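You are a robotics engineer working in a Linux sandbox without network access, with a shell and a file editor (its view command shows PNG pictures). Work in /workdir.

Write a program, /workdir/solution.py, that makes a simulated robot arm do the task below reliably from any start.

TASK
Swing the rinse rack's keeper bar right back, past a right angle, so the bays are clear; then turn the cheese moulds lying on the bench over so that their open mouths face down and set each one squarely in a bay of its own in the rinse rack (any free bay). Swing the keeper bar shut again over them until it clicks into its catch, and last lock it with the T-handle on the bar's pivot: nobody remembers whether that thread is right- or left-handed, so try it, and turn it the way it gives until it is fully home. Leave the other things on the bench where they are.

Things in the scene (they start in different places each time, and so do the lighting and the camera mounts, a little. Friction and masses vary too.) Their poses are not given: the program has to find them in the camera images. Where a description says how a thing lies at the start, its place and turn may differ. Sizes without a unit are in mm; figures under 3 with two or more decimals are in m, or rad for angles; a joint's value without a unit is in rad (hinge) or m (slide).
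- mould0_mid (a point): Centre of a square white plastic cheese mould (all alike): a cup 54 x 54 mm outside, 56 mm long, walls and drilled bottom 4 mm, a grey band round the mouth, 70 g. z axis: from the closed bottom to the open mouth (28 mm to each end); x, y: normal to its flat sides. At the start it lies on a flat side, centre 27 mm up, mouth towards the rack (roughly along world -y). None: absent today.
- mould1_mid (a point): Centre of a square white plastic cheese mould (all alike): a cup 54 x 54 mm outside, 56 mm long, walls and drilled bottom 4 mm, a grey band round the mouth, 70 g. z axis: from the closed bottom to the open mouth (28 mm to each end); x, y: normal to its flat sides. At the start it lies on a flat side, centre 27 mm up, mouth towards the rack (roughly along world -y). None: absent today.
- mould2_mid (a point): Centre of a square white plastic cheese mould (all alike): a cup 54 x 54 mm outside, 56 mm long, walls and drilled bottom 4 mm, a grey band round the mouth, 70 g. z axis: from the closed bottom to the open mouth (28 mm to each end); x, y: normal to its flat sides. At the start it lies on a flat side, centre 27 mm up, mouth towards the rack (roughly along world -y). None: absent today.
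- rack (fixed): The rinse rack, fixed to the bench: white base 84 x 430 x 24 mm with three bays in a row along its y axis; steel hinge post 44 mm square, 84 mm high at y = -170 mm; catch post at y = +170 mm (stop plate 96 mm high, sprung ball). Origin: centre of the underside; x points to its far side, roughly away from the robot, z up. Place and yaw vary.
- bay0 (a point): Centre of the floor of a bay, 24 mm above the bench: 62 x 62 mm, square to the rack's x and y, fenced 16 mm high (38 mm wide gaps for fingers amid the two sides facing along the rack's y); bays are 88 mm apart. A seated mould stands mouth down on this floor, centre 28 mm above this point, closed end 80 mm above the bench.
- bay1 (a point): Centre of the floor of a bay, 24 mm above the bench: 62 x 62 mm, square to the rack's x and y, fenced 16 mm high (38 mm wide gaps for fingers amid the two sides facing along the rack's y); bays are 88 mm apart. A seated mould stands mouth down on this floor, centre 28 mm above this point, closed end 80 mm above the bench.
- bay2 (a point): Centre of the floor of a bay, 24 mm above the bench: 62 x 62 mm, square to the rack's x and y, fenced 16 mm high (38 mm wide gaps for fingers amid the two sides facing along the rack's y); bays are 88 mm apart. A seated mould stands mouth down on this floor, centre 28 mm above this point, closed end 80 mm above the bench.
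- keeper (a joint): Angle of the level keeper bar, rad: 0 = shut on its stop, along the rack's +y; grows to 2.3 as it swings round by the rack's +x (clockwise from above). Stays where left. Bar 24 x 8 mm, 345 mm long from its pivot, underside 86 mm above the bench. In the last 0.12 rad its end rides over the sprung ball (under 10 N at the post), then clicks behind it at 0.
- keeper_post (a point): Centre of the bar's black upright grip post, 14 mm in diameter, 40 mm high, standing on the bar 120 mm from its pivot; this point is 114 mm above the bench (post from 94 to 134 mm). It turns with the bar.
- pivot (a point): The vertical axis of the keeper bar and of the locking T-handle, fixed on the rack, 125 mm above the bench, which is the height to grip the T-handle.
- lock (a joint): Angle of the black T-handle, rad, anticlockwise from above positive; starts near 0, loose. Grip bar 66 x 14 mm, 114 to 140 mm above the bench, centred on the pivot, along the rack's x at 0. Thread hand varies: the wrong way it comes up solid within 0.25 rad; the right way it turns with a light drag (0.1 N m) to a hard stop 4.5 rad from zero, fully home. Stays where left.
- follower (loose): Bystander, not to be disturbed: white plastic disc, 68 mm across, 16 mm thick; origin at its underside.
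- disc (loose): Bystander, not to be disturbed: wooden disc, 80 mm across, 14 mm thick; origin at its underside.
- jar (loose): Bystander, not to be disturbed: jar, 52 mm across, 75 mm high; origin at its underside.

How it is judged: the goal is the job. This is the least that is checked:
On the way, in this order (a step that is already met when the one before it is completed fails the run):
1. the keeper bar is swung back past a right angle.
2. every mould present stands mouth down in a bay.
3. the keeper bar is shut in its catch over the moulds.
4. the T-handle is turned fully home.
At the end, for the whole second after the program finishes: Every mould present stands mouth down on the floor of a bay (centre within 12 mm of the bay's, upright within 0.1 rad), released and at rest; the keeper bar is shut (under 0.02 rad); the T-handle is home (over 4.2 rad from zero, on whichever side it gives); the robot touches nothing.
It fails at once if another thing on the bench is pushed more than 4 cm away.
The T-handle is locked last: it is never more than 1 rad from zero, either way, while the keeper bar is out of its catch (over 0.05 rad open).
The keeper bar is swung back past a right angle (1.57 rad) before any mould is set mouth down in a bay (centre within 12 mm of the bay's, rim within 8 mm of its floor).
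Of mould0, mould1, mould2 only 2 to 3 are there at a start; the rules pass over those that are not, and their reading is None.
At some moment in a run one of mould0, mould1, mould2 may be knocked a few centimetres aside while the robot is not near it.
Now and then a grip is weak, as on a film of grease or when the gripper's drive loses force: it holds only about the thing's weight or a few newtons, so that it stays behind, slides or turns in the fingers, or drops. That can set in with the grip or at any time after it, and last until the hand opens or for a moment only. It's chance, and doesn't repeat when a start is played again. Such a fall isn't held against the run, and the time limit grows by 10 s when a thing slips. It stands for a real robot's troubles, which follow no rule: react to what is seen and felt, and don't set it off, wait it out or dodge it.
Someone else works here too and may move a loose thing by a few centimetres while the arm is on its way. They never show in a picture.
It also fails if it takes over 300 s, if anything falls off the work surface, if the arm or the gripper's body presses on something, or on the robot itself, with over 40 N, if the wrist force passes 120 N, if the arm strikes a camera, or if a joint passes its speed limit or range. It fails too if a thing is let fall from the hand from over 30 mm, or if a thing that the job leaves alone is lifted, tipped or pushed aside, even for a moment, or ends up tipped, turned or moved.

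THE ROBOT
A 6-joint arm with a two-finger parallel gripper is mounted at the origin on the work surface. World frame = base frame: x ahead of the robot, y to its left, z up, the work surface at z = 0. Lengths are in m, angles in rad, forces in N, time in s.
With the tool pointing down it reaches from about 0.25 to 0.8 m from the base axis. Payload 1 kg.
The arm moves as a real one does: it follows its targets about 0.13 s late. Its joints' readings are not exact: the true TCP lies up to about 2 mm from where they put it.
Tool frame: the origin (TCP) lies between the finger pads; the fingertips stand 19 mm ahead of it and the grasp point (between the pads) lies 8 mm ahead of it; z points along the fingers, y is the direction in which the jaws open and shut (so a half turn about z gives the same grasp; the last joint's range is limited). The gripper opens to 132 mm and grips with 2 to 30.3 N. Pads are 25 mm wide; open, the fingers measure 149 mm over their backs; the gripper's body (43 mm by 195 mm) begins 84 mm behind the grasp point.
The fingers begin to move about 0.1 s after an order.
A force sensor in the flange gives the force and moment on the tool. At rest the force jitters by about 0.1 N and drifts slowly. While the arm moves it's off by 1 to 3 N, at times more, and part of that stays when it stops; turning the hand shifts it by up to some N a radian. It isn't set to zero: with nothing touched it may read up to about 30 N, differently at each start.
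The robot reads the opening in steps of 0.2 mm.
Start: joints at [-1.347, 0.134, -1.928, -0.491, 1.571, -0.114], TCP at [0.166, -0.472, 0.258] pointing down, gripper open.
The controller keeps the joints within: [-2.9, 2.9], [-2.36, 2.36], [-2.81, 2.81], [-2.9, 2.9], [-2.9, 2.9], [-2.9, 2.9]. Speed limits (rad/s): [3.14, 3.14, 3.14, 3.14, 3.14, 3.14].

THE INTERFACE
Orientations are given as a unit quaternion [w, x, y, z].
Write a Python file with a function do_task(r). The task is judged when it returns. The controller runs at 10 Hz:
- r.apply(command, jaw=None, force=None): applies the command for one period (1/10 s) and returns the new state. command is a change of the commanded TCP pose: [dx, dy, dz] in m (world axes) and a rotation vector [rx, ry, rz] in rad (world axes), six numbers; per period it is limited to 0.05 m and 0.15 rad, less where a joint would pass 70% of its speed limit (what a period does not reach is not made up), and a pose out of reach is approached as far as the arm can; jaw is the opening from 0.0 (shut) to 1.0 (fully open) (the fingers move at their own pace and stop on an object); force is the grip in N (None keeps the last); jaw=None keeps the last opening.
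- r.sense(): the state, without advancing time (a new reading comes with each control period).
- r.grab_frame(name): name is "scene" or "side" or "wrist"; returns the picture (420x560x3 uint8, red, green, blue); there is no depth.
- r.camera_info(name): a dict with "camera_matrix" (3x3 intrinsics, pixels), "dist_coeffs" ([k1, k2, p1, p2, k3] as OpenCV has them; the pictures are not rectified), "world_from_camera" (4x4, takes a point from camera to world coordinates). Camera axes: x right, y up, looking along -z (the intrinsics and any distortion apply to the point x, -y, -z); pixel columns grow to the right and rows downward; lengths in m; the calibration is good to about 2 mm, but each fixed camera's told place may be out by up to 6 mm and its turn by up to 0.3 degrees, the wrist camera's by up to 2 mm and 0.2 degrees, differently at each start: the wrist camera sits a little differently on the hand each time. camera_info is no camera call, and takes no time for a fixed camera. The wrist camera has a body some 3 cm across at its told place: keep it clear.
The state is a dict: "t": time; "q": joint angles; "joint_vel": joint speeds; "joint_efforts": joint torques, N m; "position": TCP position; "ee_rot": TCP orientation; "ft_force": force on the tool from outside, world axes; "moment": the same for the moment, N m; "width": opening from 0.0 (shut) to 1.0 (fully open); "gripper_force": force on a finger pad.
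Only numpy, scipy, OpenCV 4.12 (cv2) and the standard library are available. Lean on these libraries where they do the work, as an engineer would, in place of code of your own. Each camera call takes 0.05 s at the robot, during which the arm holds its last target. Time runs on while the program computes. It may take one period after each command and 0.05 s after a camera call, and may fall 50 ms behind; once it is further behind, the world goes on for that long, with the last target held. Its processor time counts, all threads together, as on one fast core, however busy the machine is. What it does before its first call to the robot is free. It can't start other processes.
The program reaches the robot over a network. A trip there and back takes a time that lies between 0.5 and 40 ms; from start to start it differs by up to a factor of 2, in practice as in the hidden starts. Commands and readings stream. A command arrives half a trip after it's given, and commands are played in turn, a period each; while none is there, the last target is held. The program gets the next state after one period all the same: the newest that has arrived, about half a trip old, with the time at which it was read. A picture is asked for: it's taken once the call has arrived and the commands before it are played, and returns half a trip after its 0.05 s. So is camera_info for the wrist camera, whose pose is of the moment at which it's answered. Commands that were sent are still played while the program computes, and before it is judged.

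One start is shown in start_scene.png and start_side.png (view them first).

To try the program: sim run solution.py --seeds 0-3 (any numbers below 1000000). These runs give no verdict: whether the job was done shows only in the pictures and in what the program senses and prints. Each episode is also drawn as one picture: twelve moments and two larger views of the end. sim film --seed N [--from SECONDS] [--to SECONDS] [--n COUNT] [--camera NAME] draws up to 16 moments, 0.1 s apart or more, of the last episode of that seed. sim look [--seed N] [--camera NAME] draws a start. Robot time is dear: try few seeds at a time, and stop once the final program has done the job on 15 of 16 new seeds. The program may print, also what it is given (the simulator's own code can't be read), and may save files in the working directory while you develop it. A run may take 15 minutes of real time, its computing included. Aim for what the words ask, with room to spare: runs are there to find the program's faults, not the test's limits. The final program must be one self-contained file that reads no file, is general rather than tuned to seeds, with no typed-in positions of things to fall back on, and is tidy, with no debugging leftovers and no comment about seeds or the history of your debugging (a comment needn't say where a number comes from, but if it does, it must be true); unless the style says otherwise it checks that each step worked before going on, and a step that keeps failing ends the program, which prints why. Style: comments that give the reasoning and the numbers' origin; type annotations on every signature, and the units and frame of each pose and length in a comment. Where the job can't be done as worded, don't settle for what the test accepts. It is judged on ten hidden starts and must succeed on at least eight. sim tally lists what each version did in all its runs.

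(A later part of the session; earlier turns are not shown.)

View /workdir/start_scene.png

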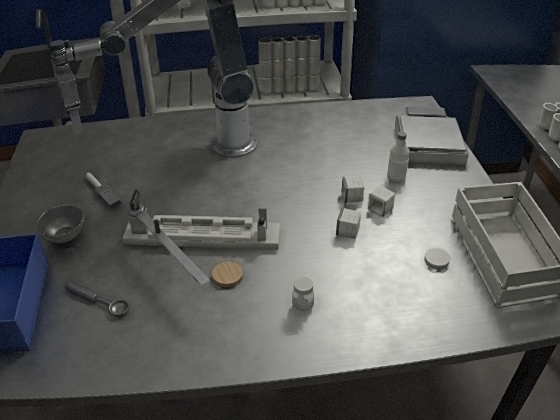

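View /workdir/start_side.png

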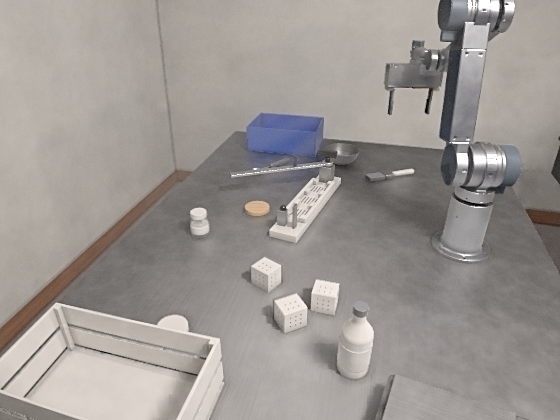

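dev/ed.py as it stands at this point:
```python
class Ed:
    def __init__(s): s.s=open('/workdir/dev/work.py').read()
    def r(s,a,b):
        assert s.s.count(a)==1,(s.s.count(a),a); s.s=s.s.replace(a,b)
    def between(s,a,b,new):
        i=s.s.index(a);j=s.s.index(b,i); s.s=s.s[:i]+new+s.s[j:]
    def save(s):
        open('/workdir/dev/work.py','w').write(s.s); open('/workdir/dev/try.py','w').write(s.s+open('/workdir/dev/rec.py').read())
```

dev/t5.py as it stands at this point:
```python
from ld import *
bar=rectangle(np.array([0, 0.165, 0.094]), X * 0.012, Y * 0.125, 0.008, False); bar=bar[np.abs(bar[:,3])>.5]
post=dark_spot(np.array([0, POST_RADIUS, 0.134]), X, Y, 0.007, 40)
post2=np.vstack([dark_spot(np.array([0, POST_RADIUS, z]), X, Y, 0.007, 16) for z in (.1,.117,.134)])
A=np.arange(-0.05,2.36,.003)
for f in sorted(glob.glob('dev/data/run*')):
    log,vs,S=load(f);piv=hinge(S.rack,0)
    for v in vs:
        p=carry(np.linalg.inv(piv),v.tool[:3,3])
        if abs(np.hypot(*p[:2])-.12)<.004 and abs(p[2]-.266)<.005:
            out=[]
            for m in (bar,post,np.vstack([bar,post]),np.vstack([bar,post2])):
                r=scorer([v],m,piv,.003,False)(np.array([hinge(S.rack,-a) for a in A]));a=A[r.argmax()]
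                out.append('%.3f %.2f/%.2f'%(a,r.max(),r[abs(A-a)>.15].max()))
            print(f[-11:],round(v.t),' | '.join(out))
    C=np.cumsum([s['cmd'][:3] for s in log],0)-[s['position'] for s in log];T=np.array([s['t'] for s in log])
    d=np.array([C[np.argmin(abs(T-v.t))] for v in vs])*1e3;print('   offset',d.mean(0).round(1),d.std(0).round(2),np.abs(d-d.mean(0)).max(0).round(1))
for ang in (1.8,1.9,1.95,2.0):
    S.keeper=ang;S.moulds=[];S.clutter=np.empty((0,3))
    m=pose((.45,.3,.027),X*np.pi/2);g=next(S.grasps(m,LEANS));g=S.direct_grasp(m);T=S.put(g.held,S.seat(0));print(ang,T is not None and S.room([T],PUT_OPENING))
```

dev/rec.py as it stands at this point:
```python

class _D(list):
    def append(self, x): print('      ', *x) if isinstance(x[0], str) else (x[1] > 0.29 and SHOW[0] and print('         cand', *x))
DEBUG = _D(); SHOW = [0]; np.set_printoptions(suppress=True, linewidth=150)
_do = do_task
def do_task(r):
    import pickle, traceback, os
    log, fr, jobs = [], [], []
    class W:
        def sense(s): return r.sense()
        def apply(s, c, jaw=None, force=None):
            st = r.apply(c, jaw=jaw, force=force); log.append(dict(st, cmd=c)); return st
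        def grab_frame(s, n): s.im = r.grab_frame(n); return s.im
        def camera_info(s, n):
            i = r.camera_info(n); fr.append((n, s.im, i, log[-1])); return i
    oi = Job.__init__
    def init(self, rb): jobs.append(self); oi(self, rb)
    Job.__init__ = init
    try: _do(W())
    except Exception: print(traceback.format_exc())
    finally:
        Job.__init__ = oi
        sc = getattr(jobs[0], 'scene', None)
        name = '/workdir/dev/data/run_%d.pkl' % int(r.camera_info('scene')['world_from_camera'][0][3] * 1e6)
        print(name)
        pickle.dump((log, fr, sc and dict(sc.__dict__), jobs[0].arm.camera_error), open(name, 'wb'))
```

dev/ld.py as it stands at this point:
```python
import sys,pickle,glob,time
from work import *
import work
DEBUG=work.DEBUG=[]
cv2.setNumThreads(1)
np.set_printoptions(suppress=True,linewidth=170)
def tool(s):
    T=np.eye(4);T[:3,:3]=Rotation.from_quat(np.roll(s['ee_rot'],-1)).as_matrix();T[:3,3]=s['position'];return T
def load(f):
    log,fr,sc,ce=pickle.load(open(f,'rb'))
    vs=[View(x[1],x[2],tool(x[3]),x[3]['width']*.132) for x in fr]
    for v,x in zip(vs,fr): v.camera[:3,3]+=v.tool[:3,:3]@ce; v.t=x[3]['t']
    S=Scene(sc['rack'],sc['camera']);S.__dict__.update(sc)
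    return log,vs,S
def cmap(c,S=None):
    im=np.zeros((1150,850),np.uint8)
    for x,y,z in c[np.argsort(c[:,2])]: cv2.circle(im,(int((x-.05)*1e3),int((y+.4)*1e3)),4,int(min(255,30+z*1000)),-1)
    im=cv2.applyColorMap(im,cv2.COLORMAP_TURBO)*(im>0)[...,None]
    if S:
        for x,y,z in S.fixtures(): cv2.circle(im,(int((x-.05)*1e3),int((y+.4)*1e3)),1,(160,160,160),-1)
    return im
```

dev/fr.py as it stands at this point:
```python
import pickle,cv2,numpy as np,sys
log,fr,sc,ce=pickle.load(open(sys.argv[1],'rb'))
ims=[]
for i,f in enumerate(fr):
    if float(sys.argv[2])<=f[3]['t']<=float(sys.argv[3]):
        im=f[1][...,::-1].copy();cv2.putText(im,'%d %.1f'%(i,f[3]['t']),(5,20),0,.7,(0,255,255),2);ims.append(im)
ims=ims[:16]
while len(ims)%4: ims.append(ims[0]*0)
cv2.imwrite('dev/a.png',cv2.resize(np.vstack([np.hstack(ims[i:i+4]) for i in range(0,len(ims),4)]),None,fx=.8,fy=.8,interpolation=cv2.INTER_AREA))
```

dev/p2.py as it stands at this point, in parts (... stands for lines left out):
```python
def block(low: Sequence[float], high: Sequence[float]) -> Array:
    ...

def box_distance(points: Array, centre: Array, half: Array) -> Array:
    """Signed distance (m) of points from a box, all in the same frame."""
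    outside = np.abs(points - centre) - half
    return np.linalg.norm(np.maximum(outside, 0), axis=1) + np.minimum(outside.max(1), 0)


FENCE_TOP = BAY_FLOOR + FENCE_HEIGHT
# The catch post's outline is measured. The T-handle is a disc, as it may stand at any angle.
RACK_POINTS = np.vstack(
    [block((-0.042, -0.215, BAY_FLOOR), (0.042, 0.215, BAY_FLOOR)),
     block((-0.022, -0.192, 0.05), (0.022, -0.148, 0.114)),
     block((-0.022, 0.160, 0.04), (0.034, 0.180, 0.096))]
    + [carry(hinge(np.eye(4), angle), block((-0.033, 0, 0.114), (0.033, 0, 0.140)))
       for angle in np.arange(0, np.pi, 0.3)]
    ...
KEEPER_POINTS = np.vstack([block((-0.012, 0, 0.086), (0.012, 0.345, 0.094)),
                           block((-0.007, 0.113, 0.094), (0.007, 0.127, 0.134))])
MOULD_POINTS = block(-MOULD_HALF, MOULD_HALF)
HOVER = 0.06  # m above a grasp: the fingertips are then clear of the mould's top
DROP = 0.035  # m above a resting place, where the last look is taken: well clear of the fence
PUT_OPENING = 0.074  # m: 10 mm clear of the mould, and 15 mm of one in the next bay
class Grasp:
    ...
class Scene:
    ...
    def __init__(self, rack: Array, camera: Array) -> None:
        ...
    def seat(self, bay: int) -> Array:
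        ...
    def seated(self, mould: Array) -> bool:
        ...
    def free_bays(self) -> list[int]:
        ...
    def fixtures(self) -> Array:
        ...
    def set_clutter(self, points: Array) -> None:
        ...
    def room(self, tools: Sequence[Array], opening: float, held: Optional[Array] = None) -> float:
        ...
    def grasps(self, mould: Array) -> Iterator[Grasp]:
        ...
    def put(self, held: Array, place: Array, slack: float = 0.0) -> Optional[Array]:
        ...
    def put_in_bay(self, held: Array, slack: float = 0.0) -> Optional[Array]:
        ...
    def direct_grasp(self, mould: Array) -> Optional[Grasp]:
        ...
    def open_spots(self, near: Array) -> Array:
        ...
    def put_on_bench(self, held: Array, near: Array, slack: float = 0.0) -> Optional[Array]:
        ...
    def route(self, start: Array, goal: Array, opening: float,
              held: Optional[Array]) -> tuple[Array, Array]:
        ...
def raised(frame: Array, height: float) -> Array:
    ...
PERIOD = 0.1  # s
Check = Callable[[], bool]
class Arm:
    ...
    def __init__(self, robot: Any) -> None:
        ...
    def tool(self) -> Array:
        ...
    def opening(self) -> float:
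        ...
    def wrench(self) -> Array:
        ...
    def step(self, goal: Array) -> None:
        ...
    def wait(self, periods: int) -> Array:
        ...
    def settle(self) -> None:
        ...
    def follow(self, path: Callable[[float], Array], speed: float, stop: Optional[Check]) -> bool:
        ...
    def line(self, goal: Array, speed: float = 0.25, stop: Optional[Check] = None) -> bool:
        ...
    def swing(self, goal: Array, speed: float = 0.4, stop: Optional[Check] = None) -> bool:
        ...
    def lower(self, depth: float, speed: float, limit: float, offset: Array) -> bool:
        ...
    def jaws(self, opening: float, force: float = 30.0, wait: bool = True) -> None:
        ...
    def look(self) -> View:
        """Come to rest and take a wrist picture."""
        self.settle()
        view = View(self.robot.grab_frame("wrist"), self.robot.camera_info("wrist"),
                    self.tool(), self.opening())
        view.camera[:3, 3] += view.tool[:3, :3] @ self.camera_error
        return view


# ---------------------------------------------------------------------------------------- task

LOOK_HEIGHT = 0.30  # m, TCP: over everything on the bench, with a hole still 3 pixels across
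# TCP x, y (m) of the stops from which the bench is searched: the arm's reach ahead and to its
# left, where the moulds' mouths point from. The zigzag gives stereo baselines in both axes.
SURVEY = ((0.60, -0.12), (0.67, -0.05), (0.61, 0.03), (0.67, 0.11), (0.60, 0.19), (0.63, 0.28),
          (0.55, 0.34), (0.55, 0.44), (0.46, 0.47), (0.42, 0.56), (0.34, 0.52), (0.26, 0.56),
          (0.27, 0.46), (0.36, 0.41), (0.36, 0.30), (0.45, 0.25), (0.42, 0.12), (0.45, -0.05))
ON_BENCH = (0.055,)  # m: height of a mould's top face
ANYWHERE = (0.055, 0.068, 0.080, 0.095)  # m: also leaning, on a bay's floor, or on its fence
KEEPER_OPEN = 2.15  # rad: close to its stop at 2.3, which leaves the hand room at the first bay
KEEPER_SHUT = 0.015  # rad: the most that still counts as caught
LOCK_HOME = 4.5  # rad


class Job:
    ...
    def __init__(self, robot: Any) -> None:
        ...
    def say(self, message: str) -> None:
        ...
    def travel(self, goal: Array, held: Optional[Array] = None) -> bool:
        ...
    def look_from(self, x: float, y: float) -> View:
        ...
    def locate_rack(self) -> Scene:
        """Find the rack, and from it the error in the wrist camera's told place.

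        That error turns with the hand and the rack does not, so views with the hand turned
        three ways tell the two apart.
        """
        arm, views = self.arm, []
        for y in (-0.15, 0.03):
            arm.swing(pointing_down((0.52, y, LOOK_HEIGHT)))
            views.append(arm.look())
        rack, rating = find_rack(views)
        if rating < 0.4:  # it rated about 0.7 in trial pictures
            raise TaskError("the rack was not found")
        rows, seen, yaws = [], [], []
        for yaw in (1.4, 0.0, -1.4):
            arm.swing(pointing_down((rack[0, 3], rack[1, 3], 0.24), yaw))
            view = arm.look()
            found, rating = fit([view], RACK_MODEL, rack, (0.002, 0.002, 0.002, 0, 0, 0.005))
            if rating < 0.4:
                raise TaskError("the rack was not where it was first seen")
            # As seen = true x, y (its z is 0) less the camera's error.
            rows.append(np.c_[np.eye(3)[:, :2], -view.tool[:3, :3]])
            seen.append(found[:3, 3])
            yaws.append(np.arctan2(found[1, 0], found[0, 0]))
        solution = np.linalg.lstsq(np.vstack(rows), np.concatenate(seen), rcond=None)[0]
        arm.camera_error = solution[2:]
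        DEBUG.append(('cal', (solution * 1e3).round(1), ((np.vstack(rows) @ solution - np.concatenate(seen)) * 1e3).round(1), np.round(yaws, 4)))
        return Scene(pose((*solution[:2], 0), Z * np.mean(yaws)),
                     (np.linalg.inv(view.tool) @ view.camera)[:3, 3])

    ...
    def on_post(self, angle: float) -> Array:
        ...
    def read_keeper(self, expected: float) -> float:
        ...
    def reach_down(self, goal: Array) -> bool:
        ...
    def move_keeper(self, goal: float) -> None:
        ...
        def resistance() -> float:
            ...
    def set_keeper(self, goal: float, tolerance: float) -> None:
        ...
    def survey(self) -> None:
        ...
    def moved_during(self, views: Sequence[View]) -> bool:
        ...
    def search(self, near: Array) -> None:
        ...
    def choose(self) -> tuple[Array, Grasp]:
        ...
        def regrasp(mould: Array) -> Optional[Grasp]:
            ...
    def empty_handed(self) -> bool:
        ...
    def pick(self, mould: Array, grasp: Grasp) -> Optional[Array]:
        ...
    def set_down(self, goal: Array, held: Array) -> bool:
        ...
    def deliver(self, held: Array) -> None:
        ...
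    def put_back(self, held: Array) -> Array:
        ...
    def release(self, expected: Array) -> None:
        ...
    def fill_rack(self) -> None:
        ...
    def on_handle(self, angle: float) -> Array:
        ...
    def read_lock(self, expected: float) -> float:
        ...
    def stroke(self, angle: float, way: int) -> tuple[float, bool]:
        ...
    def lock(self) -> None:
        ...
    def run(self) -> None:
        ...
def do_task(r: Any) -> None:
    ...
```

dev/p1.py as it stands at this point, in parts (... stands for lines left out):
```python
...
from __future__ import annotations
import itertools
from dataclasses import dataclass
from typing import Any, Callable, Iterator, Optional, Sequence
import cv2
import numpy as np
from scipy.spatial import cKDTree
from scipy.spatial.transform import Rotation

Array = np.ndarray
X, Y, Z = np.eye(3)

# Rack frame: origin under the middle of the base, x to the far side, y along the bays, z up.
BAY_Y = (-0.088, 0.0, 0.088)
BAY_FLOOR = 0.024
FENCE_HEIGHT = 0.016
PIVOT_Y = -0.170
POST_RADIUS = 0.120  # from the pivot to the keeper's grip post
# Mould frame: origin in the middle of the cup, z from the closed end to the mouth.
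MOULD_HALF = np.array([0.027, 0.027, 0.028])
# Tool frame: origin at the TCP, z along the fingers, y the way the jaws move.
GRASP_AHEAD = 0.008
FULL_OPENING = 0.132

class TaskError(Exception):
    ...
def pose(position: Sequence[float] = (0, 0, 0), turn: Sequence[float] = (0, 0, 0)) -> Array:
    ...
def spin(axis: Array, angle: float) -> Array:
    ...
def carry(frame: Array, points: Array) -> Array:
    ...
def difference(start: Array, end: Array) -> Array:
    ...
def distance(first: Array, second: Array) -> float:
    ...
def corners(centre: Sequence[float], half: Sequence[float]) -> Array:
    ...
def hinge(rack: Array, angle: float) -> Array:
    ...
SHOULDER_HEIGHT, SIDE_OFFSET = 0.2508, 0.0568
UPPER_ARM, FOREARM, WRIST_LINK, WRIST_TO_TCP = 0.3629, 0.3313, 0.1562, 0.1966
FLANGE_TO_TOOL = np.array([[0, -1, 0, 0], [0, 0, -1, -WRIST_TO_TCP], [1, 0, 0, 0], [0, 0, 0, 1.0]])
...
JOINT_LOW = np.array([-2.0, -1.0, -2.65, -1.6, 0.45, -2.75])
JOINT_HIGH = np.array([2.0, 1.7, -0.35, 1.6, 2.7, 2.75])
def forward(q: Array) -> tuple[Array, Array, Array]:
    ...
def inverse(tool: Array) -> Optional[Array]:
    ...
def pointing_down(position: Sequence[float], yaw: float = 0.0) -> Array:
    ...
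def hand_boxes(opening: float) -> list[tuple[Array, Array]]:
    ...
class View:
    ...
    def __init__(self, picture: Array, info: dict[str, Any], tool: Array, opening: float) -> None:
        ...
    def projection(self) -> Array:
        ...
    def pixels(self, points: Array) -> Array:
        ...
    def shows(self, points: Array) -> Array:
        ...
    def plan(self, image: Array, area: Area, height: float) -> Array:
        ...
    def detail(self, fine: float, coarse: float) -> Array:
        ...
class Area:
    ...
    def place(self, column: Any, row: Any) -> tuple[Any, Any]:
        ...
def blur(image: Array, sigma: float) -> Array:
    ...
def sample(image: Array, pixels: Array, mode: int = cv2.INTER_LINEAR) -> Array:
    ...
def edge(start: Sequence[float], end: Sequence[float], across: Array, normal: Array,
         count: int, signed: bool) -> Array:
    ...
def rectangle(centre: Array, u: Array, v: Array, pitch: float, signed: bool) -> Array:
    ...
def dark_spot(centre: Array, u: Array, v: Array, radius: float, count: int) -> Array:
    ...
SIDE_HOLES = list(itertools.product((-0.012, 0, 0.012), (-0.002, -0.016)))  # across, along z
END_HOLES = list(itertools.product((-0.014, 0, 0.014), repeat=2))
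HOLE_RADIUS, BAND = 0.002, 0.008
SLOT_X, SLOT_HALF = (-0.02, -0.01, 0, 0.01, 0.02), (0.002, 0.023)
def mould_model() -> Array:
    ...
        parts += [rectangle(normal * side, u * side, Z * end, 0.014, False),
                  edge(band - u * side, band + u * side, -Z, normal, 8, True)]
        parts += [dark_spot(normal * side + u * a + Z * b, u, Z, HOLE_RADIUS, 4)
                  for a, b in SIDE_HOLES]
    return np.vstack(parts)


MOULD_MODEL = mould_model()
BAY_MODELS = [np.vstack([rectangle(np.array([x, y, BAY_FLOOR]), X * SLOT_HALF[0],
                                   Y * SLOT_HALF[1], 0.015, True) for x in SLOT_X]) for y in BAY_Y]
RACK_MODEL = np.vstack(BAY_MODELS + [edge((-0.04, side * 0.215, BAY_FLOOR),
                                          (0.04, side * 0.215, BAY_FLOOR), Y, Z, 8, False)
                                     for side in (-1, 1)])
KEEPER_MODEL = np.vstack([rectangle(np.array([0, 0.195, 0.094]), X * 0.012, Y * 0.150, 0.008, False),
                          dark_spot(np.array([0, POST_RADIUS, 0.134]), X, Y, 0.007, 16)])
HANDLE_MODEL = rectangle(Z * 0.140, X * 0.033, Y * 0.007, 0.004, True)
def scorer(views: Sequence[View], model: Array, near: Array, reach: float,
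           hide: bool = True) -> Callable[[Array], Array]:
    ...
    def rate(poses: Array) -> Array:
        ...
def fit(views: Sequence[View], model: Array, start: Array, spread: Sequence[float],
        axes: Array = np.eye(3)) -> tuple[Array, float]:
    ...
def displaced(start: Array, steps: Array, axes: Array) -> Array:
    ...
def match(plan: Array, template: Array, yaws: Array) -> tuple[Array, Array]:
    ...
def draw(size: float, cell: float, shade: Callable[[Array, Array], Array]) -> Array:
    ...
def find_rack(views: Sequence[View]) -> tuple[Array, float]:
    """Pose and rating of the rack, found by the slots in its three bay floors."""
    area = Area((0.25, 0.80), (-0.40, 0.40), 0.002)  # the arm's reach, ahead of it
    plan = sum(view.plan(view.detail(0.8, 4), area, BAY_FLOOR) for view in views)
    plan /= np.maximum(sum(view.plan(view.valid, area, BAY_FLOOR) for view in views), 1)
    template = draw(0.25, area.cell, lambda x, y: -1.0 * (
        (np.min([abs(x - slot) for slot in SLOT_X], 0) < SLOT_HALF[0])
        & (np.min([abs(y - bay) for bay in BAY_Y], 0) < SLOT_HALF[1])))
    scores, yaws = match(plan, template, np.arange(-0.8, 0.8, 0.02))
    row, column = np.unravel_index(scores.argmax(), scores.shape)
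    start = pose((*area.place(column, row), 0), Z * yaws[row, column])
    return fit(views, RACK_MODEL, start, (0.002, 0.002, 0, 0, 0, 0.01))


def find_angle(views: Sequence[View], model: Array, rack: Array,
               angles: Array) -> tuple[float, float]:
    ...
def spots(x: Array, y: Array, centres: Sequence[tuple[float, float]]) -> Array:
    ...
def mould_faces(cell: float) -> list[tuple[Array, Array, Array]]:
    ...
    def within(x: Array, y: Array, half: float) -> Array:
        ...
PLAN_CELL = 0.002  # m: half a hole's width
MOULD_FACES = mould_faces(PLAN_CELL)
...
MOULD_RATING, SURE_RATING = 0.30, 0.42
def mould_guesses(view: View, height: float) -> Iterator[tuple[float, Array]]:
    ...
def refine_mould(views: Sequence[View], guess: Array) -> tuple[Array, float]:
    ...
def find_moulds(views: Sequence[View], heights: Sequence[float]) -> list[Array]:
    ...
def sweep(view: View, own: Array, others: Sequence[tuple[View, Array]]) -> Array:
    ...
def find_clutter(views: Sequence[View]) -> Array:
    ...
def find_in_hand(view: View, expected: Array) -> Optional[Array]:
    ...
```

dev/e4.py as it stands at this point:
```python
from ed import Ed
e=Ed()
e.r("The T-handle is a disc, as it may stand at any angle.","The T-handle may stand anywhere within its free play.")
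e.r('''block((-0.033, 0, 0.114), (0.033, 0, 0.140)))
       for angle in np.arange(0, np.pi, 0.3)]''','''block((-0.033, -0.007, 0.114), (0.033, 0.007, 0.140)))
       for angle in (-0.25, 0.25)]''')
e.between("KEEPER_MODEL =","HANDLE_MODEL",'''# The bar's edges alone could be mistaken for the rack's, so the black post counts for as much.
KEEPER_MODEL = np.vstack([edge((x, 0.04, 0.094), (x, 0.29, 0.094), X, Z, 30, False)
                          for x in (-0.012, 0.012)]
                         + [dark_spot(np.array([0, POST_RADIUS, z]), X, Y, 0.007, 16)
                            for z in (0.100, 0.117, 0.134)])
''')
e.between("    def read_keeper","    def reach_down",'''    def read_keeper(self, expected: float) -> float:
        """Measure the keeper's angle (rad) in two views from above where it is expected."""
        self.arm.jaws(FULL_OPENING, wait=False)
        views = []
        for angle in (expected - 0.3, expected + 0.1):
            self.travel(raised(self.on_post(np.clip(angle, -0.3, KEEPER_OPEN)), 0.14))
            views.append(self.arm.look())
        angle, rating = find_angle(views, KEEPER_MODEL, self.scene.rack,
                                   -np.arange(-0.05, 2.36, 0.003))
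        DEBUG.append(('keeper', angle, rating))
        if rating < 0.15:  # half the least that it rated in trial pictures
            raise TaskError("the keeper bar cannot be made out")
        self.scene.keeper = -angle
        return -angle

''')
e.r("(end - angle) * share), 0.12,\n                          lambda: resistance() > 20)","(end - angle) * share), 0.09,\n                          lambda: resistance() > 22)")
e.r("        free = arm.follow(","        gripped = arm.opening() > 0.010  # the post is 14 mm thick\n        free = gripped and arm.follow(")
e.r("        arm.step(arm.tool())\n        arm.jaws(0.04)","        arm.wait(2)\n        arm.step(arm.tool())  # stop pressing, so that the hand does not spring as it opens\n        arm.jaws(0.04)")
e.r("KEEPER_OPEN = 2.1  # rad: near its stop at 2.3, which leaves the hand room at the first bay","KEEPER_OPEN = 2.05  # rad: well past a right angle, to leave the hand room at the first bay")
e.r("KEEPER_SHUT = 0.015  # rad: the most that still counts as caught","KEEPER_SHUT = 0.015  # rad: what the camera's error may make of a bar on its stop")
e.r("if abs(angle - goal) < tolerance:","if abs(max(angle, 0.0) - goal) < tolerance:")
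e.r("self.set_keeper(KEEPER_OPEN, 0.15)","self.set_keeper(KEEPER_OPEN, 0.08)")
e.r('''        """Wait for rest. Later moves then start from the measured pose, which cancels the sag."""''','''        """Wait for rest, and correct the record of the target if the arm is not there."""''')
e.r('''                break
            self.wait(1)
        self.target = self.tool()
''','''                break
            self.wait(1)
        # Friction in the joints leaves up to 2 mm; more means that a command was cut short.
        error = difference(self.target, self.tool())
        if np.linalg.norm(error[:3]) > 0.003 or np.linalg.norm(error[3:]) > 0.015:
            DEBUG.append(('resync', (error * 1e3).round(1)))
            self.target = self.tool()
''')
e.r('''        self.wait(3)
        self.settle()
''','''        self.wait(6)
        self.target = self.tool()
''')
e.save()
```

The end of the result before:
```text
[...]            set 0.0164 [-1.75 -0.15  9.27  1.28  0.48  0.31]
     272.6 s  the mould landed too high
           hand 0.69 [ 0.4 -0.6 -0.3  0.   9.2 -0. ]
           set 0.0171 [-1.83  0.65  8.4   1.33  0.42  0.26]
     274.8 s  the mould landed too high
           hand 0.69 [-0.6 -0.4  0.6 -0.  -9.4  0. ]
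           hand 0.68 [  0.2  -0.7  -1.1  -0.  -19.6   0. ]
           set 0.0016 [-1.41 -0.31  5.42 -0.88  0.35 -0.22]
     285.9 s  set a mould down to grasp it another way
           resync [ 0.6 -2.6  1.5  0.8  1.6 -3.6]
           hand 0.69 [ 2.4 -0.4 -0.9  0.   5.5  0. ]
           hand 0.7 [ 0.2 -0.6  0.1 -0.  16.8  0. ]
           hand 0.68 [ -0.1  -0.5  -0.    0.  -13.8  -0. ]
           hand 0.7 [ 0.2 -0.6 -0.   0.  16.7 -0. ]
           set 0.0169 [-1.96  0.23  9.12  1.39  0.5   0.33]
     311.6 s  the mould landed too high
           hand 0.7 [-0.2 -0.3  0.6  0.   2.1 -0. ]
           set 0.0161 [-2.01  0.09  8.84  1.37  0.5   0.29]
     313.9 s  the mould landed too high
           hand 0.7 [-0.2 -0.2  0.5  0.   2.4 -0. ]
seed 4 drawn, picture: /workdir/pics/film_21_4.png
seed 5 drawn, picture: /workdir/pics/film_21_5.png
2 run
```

```bash
cd /workdir; rm dev/data/run_1626205.pkl; sed -i "s/fr.append((n, s.im, i, log\[-1\]))/fr.append((n, cv2.imencode('.jpg', s.im, [1, 97])[1], i, log[-1]))/" dev/rec.py
sed -i "s/    vs=\[View(x\[1\]/    fr=[(x[0],cv2.imdecode(x[1],1) if x[1].ndim<3 else x[1],*x[2:]) for x in fr]\n&/" dev/ld.py
sed -i "s/im=f\[1\]\[...,::-1\]/im=(cv2.imdecode(f[1],1) if f[1].ndim<3 else f[1])[...,::-1]/" dev/fr.py
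cat > dev/t7.py <<'E'
from ld import *
F=0.040
fence=np.vstack([edge((s*.042,-.139,F),(s*.042,.139,F),X,Z,24,False) for s in (-1,1)]+[rectangle(np.array([0,y,F]),X*.031,Y*.031,.006,False) for y in BAY_Y]+[edge((s*.019,y-.013,F),(s*.019,y+.013,F),X,Z,4,False) for s in(-1,1) for y in (-.044,.044)]+[edge((s*.042,.14,.024),(s*.042,.215,.024),X,Z,8,False) for s in (-1,1)])
fence=fence[np.abs(fence[:,0])>.018]
ball=dark_spot(np.array([.019,.170,.084]),X,Y,.009,24)
for f in sorted(glob.glob('dev/data/run*')):
    log,vs,S=load(f);print(f,S.rack[:2,3])
    for name,v in (('far',vs[:2]),('near',vs[2:5])):
      for m in (RACK_MODEL,fence,ball,np.vstack([RACK_MODEL,fence,ball])):
        print('  ',name,len(m),[round(fit(v,m,S.rack@pose(X*d),(.001,.001,0,0,0,.003))[1],2) for d in (-.02,-.01,0,.01,.02)],end='')
      print()
E
python3 dev/t7.py
```

```text
dev/data/run_1620454.pkl [ 0.44127372 -0.0793132 ]
   far 136 [0.49, 0.64, 0.71, 0.52, 0.38]   far 164 [0.16, 0.23, 0.31, 0.2, 0.18]   far 24 [0.17, 0.18, 0.7, 0.68, 0.12]   far 324 [0.27, 0.39, 0.5, 0.32, 0.24]
   near 136 [0.5, 0.68, 0.76, 0.67, 0.48]   near 164 [0.18, 0.24, 0.34, 0.19, 0.15]   near 24 [0.07, 0.2, 0.73, 0.72, 0.17]   near 324 [0.29, 0.42, 0.53, 0.38, 0.27]
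dev/data/run_1627867.pkl [ 0.47520771 -0.00553439]
   far 136 [0.42, 0.62, 0.73, 0.55, 0.45]   far 164 [0.16, 0.17, 0.31, 0.22, 0.2]   far 24 [0.01, 0.28, 0.85, 0.46, 0.48]   far 324 [0.26, 0.36, 0.51, 0.38, 0.29]
   near 136 [0.5, 0.67, 0.74, 0.63, 0.45]   near 164 [0.15, 0.19, 0.35, 0.22, 0.15]   near 24 [-0.0, 0.58, 0.74, 0.43, -0.1]   near 324 [0.28, 0.38, 0.53, 0.39, 0.26]
dev/data/run_1628998.pkl [ 0.55062722 -0.07478744]
   far 136 [0.33, 0.48, 0.62, 0.68, 0.63]   far 164 [0.13, 0.14, 0.17, 0.34, 0.2]   far 24 [0.23, 0.1, 0.45, 0.7, 0.27]   far 324 [0.21, 0.26, 0.36, 0.51, 0.39]
   near 136 [0.33, 0.47, 0.63, 0.7, 0.62]   near 164 [0.13, 0.14, 0.19, 0.34, 0.21]   near 24 [0.29, 0.01, 0.1, 0.69, 0.35]   near 324 [0.21, 0.26, 0.37, 0.51, 0.38]
dev/data/run_1642308.pkl [ 0.44399277 -0.00192911]
   far 136 [0.46, 0.64, 0.73, 0.57, 0.47]   far 164 [0.14, 0.16, 0.31, 0.24, 0.21]   far 24 [-0.01, 0.45, 0.79, 0.79, 0.46]   far 324 [0.26, 0.35, 0.51, 0.39, 0.32]
   near 136 [0.5, 0.68, 0.75, 0.64, 0.46]   near 164 [0.15, 0.19, 0.35, 0.22, 0.16]   near 24 [-0.0, 0.52, 0.65, 0.38, 0.35]   near 324 [0.28, 0.39, 0.53, 0.4, 0.26]
dev/data/run_1644737.pkl [0.46998945 0.0119205 ]
   far 136 [0.48, 0.62, 0.71, 0.5, 0.37]   far 164 [0.18, 0.23, 0.33, 0.18, 0.18]   far 24 [0.0, 0.13, 0.84, 0.45, 0.41]   far 324 [0.3, 0.39, 0.51, 0.32, 0.25]
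   near 136 [0.47, 0.65, 0.72, 0.63, 0.44]   near 164 [0.17, 0.23, 0.36, 0.19, 0.14]   near 24 [0.11, 0.17, 0.73, 0.69, -0.03]   near 324 [0.29, 0.41, 0.52, 0.37, 0.25]
dev/data/run_1645513.pkl [ 0.55864958 -0.06884325]
   far 136 [0.5, 0.67, 0.74, 0.66, 0.48]   far 164 [0.17, 0.21, 0.35, 0.21, 0.16]   far 24 [0.11, 0.19, 0.77, 0.45, 0.1]   far 324 [0.28, 0.4, 0.53, 0.39, 0.27]
   near 136 [0.48, 0.66, 0.76, 0.65, 0.47]   near 164 [0.15, 0.22, 0.35, 0.21, 0.15]   near 24 [0.08, 0.22, 0.81, 0.26, 0.18]   near 324 [0.28, 0.4, 0.53, 0.4, 0.27]
```

```bash
cd /workdir; cat > dev/e5.py <<'E'
from ed import Ed
e=Ed()
e.r("FENCE_TOP = BAY_FLOOR + FENCE_HEIGHT\n","")
e.r("FENCE_HEIGHT = 0.016\n","FENCE_HEIGHT = 0.016\nFENCE_TOP = BAY_FLOOR + FENCE_HEIGHT\n")
e.between("MOULD_MODEL = mould_model()","# The bar's edges alone",'''def rack_model() -> Array:
    """Probes on the rack's slots, fences, ends and (measured) catch ball."""
    parts = [dark_spot(np.array([0.019, 0.170, 0.084]), X, Y, 0.009, 16)]
    for y in BAY_Y:
        parts += [rectangle(np.array([x, y, BAY_FLOOR]), X * SLOT_HALF[0], Y * SLOT_HALF[1],
                            0.015, True) for x in SLOT_X]
        fence = rectangle(np.array([0, y, FENCE_TOP]), X * 0.031, Y * 0.031, 0.006, False)
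        parts.append(fence[np.abs(fence[:, 0]) > 0.019])  # less the gaps for the fingers
    for side in (-1, 1):
        x, y = side * 0.042, side * 0.215
        parts += [edge((x, -0.139, FENCE_TOP), (x, 0.139, FENCE_TOP), X, Z, 24, False),
                  edge((x, 0.140, BAY_FLOOR), (x, 0.215, BAY_FLOOR), X, Z, 8, False),
                  edge((-0.04, y, BAY_FLOOR), (0.04, y, BAY_FLOOR), Y, Z, 8, False)]
    return np.vstack(parts)


MOULD_MODEL, RACK_MODEL = mould_model(), rack_model()
''')
e.r('''    return fit(views, RACK_MODEL, start, (0.002, 0.002, 0, 0, 0, 0.01))
''','''    # The slots repeat, so the match may be out by a slot or a bay; the fences settle which.
    fits = [fit(views, RACK_MODEL, start @ pose((x, y, 0)), (0.0015, 0.0015, 0, 0, 0, 0.01))
            for x in SLOT_X for y in BAY_Y]
    return max(fits, key=lambda entry: entry[1])
''')
e.r("if rating < 0.4:  # it rated about 0.7 in trial pictures","if rating < RACK_RATING:")
e.r("            if rating < 0.4:","            if rating < RACK_RATING:")
e.r("ON_BENCH = (","RACK_RATING = 0.33  # the rack rated about 0.5 in trial pictures\nON_BENCH = (")
e.r("for y in (-0.15, 0.03):\n            arm.swing(pointing_down((0.52, y, LOOK_HEIGHT)))","for x, y in ((0.50, -0.14), (0.58, 0.02)):\n            arm.swing(pointing_down((x, y, LOOK_HEIGHT)))")
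e.save()
E
python3 dev/e5.py; cat > dev/t7.py <<'E'
from ld import *
for f in sorted(glob.glob('dev/data/run*')):
    log,vs,S=load(f);t=time.process_time();r,sc=find_rack(vs[:2]);print(f,(difference(S.rack,r)*1e3).round(1),round(sc,2),round(time.process_time()-t,2))
    for v in vs[2:5]:
        a,b=fit([v],RACK_MODEL,r,(.002,.002,.002,0,0,.005));print('     ',(difference(S.rack,a)*1e3).round(1),round(b,2))
log,vs,S=load('dev/data/run_1628998.pkl')
b=log[0]['ft_force']
for s in log:
    if 94<s['t']<96.5 or np.linalg.norm(s['ft_force']-b)>40: print(round(s['t'],1),s['position'].round(4),(s['ft_force']-b).round(1),round(s['width']*132,1),round(s['gripper_force'],1))
E
python3 dev/t7.py; python3 dev/fr.py dev/data/run_1628998.pkl 76 108
```

View /workdir/dev/a.png

```text
dev/data/run_1620454.pkl [ 0.3 -0.8  0.   0.   0.  -3.8] 0.51 0.45
      [ 0.1 -0.2 -1.5  0.   0.   0.7] 0.56
      [-0.2 -0.3 -2.   0.   0.  -2.8] 0.54
      [ 0.1  0.5 -2.7  0.   0.   0.6] 0.55
dev/data/run_1627867.pkl [-0.3 -0.2  0.   0.   0.  -1. ] 0.52 0.38
      [-0.2 -0.2 -1.1  0.   0.   0.2] 0.55
      [-0.5  0.  -2.3  0.   0.  -1.2] 0.53
      [-0.1  0.3 -2.2  0.   0.   1.2] 0.55
dev/data/run_1628998.pkl [10.   1.2  0.   0.   0.   2.2] 0.51 0.38
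      [ 9.7  1.7 -1.3  0.   0.   1.2] 0.52
      [ 9.7  1.4 -1.3  0.   0.   0.4] 0.51
      [ 9.5  2.1 -2.5  0.   0.   3.1] 0.52
dev/data/run_1642308.pkl [-0.3 -0.3  0.   0.   0.  -3.4] 0.52 0.38
      [-0.3 -0.2 -0.6  0.   0.  -0.1] 0.56
      [-0.3 -0.2 -1.4  0.   0.  -0.9] 0.53
      [-0.   0.3 -1.6  0.   0.   1.2] 0.55
dev/data/run_1644737.pkl [-0.1 -0.2  0.   0.   0.  -2.9] 0.52 0.38
      [ 0.1 -0.1 -1.1  0.   0.  -0.2] 0.55
      [-0.3  0.1 -1.9  0.   0.  -3.1] 0.53
      [ 0.   0.5 -2.2  0.   0.  -0.7] 0.53
dev/data/run_1645513.pkl [ 0.1 -0.3  0.   0.   0.   0.8] 0.54 0.38
      [-0.   0.2 -0.3  0.   0.   0.8] 0.56
      [-0.3  0.1 -1.8  0.   0.  -0.1] 0.55
      [ 0.1  0.6 -3.1  0.   0.  -0.1] 0.54
94.1 [0.5765 0.362  0.0793] [-2.2  4.4  3.7] 90.0 0.0
94.2 [0.5764 0.362  0.0747] [-1.8  4.4  4. ] 90.0 0.0
94.3 [0.5764 0.362  0.07  ] [-1.4  4.2  3.3] 90.0 0.0
94.4 [0.5764 0.362  0.0654] [-2.3  4.1  3.8] 90.0 0.0
94.5 [0.5764 0.362  0.0607] [-2.4  4.6  4.3] 90.0 0.0
94.6 [0.5764 0.362  0.0561] [-2.5  4.4  3.6] 90.0 0.0
94.7 [0.5764 0.362  0.0515] [-2.1  5.3  3.7] 90.0 0.0
94.8 [0.5764 0.362  0.0469] [-1.6  5.1  3.7] 90.0 0.0
94.9 [0.5761 0.362  0.0427] [-1.3  5.1  3.4] 90.0 0.0
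95.0 [0.5759 0.3621 0.0413] [-1.8  4.5  3.7] 90.0 0.0
95.1 [0.576  0.3622 0.0414] [-1.9  4.7  3.8] 90.0 0.0
95.2 [0.576  0.3622 0.0414] [-1.9  4.7  3.8] 75.0 0.0
95.3 [0.576  0.3622 0.0414] [-1.2  4.6  3.5] 53.9 30.0
95.4 [0.5761 0.3622 0.0414] [-2.   4.3  3.7] 53.9 30.0
95.5 [0.5761 0.3622 0.0414] [-2.1  4.3  3.9] 54.1 12.7
95.6 [0.5755 0.3618 0.0418] [-2.2  4.4  2.7] 54.1 2.3
95.7 [0.5747 0.3611 0.0482] [-1.4  5.   2.6] 54.1 2.2
95.8 [0.5746 0.3611 0.0594] [-1.5  2.9  2.2] 54.1 2.2
95.9 [0.5757 0.3619 0.0703] [-1.2  4.9  2.6] 53.9 2.2
96.0 [0.5763 0.3623 0.0758] [-1.9  4.7  3.1] 52.1 1.4
96.1 [0.5768 0.3625 0.0775] [-2.3  4.3  5.6] 15.7 1.3
96.2 [0.5766 0.3624 0.0775] [-2.3  4.4  5.7] 1.9 1.5
199.5 [ 0.569  -0.1248  0.126 ] [ 42.5   4.1 -29.7] 13.6 30.4
```

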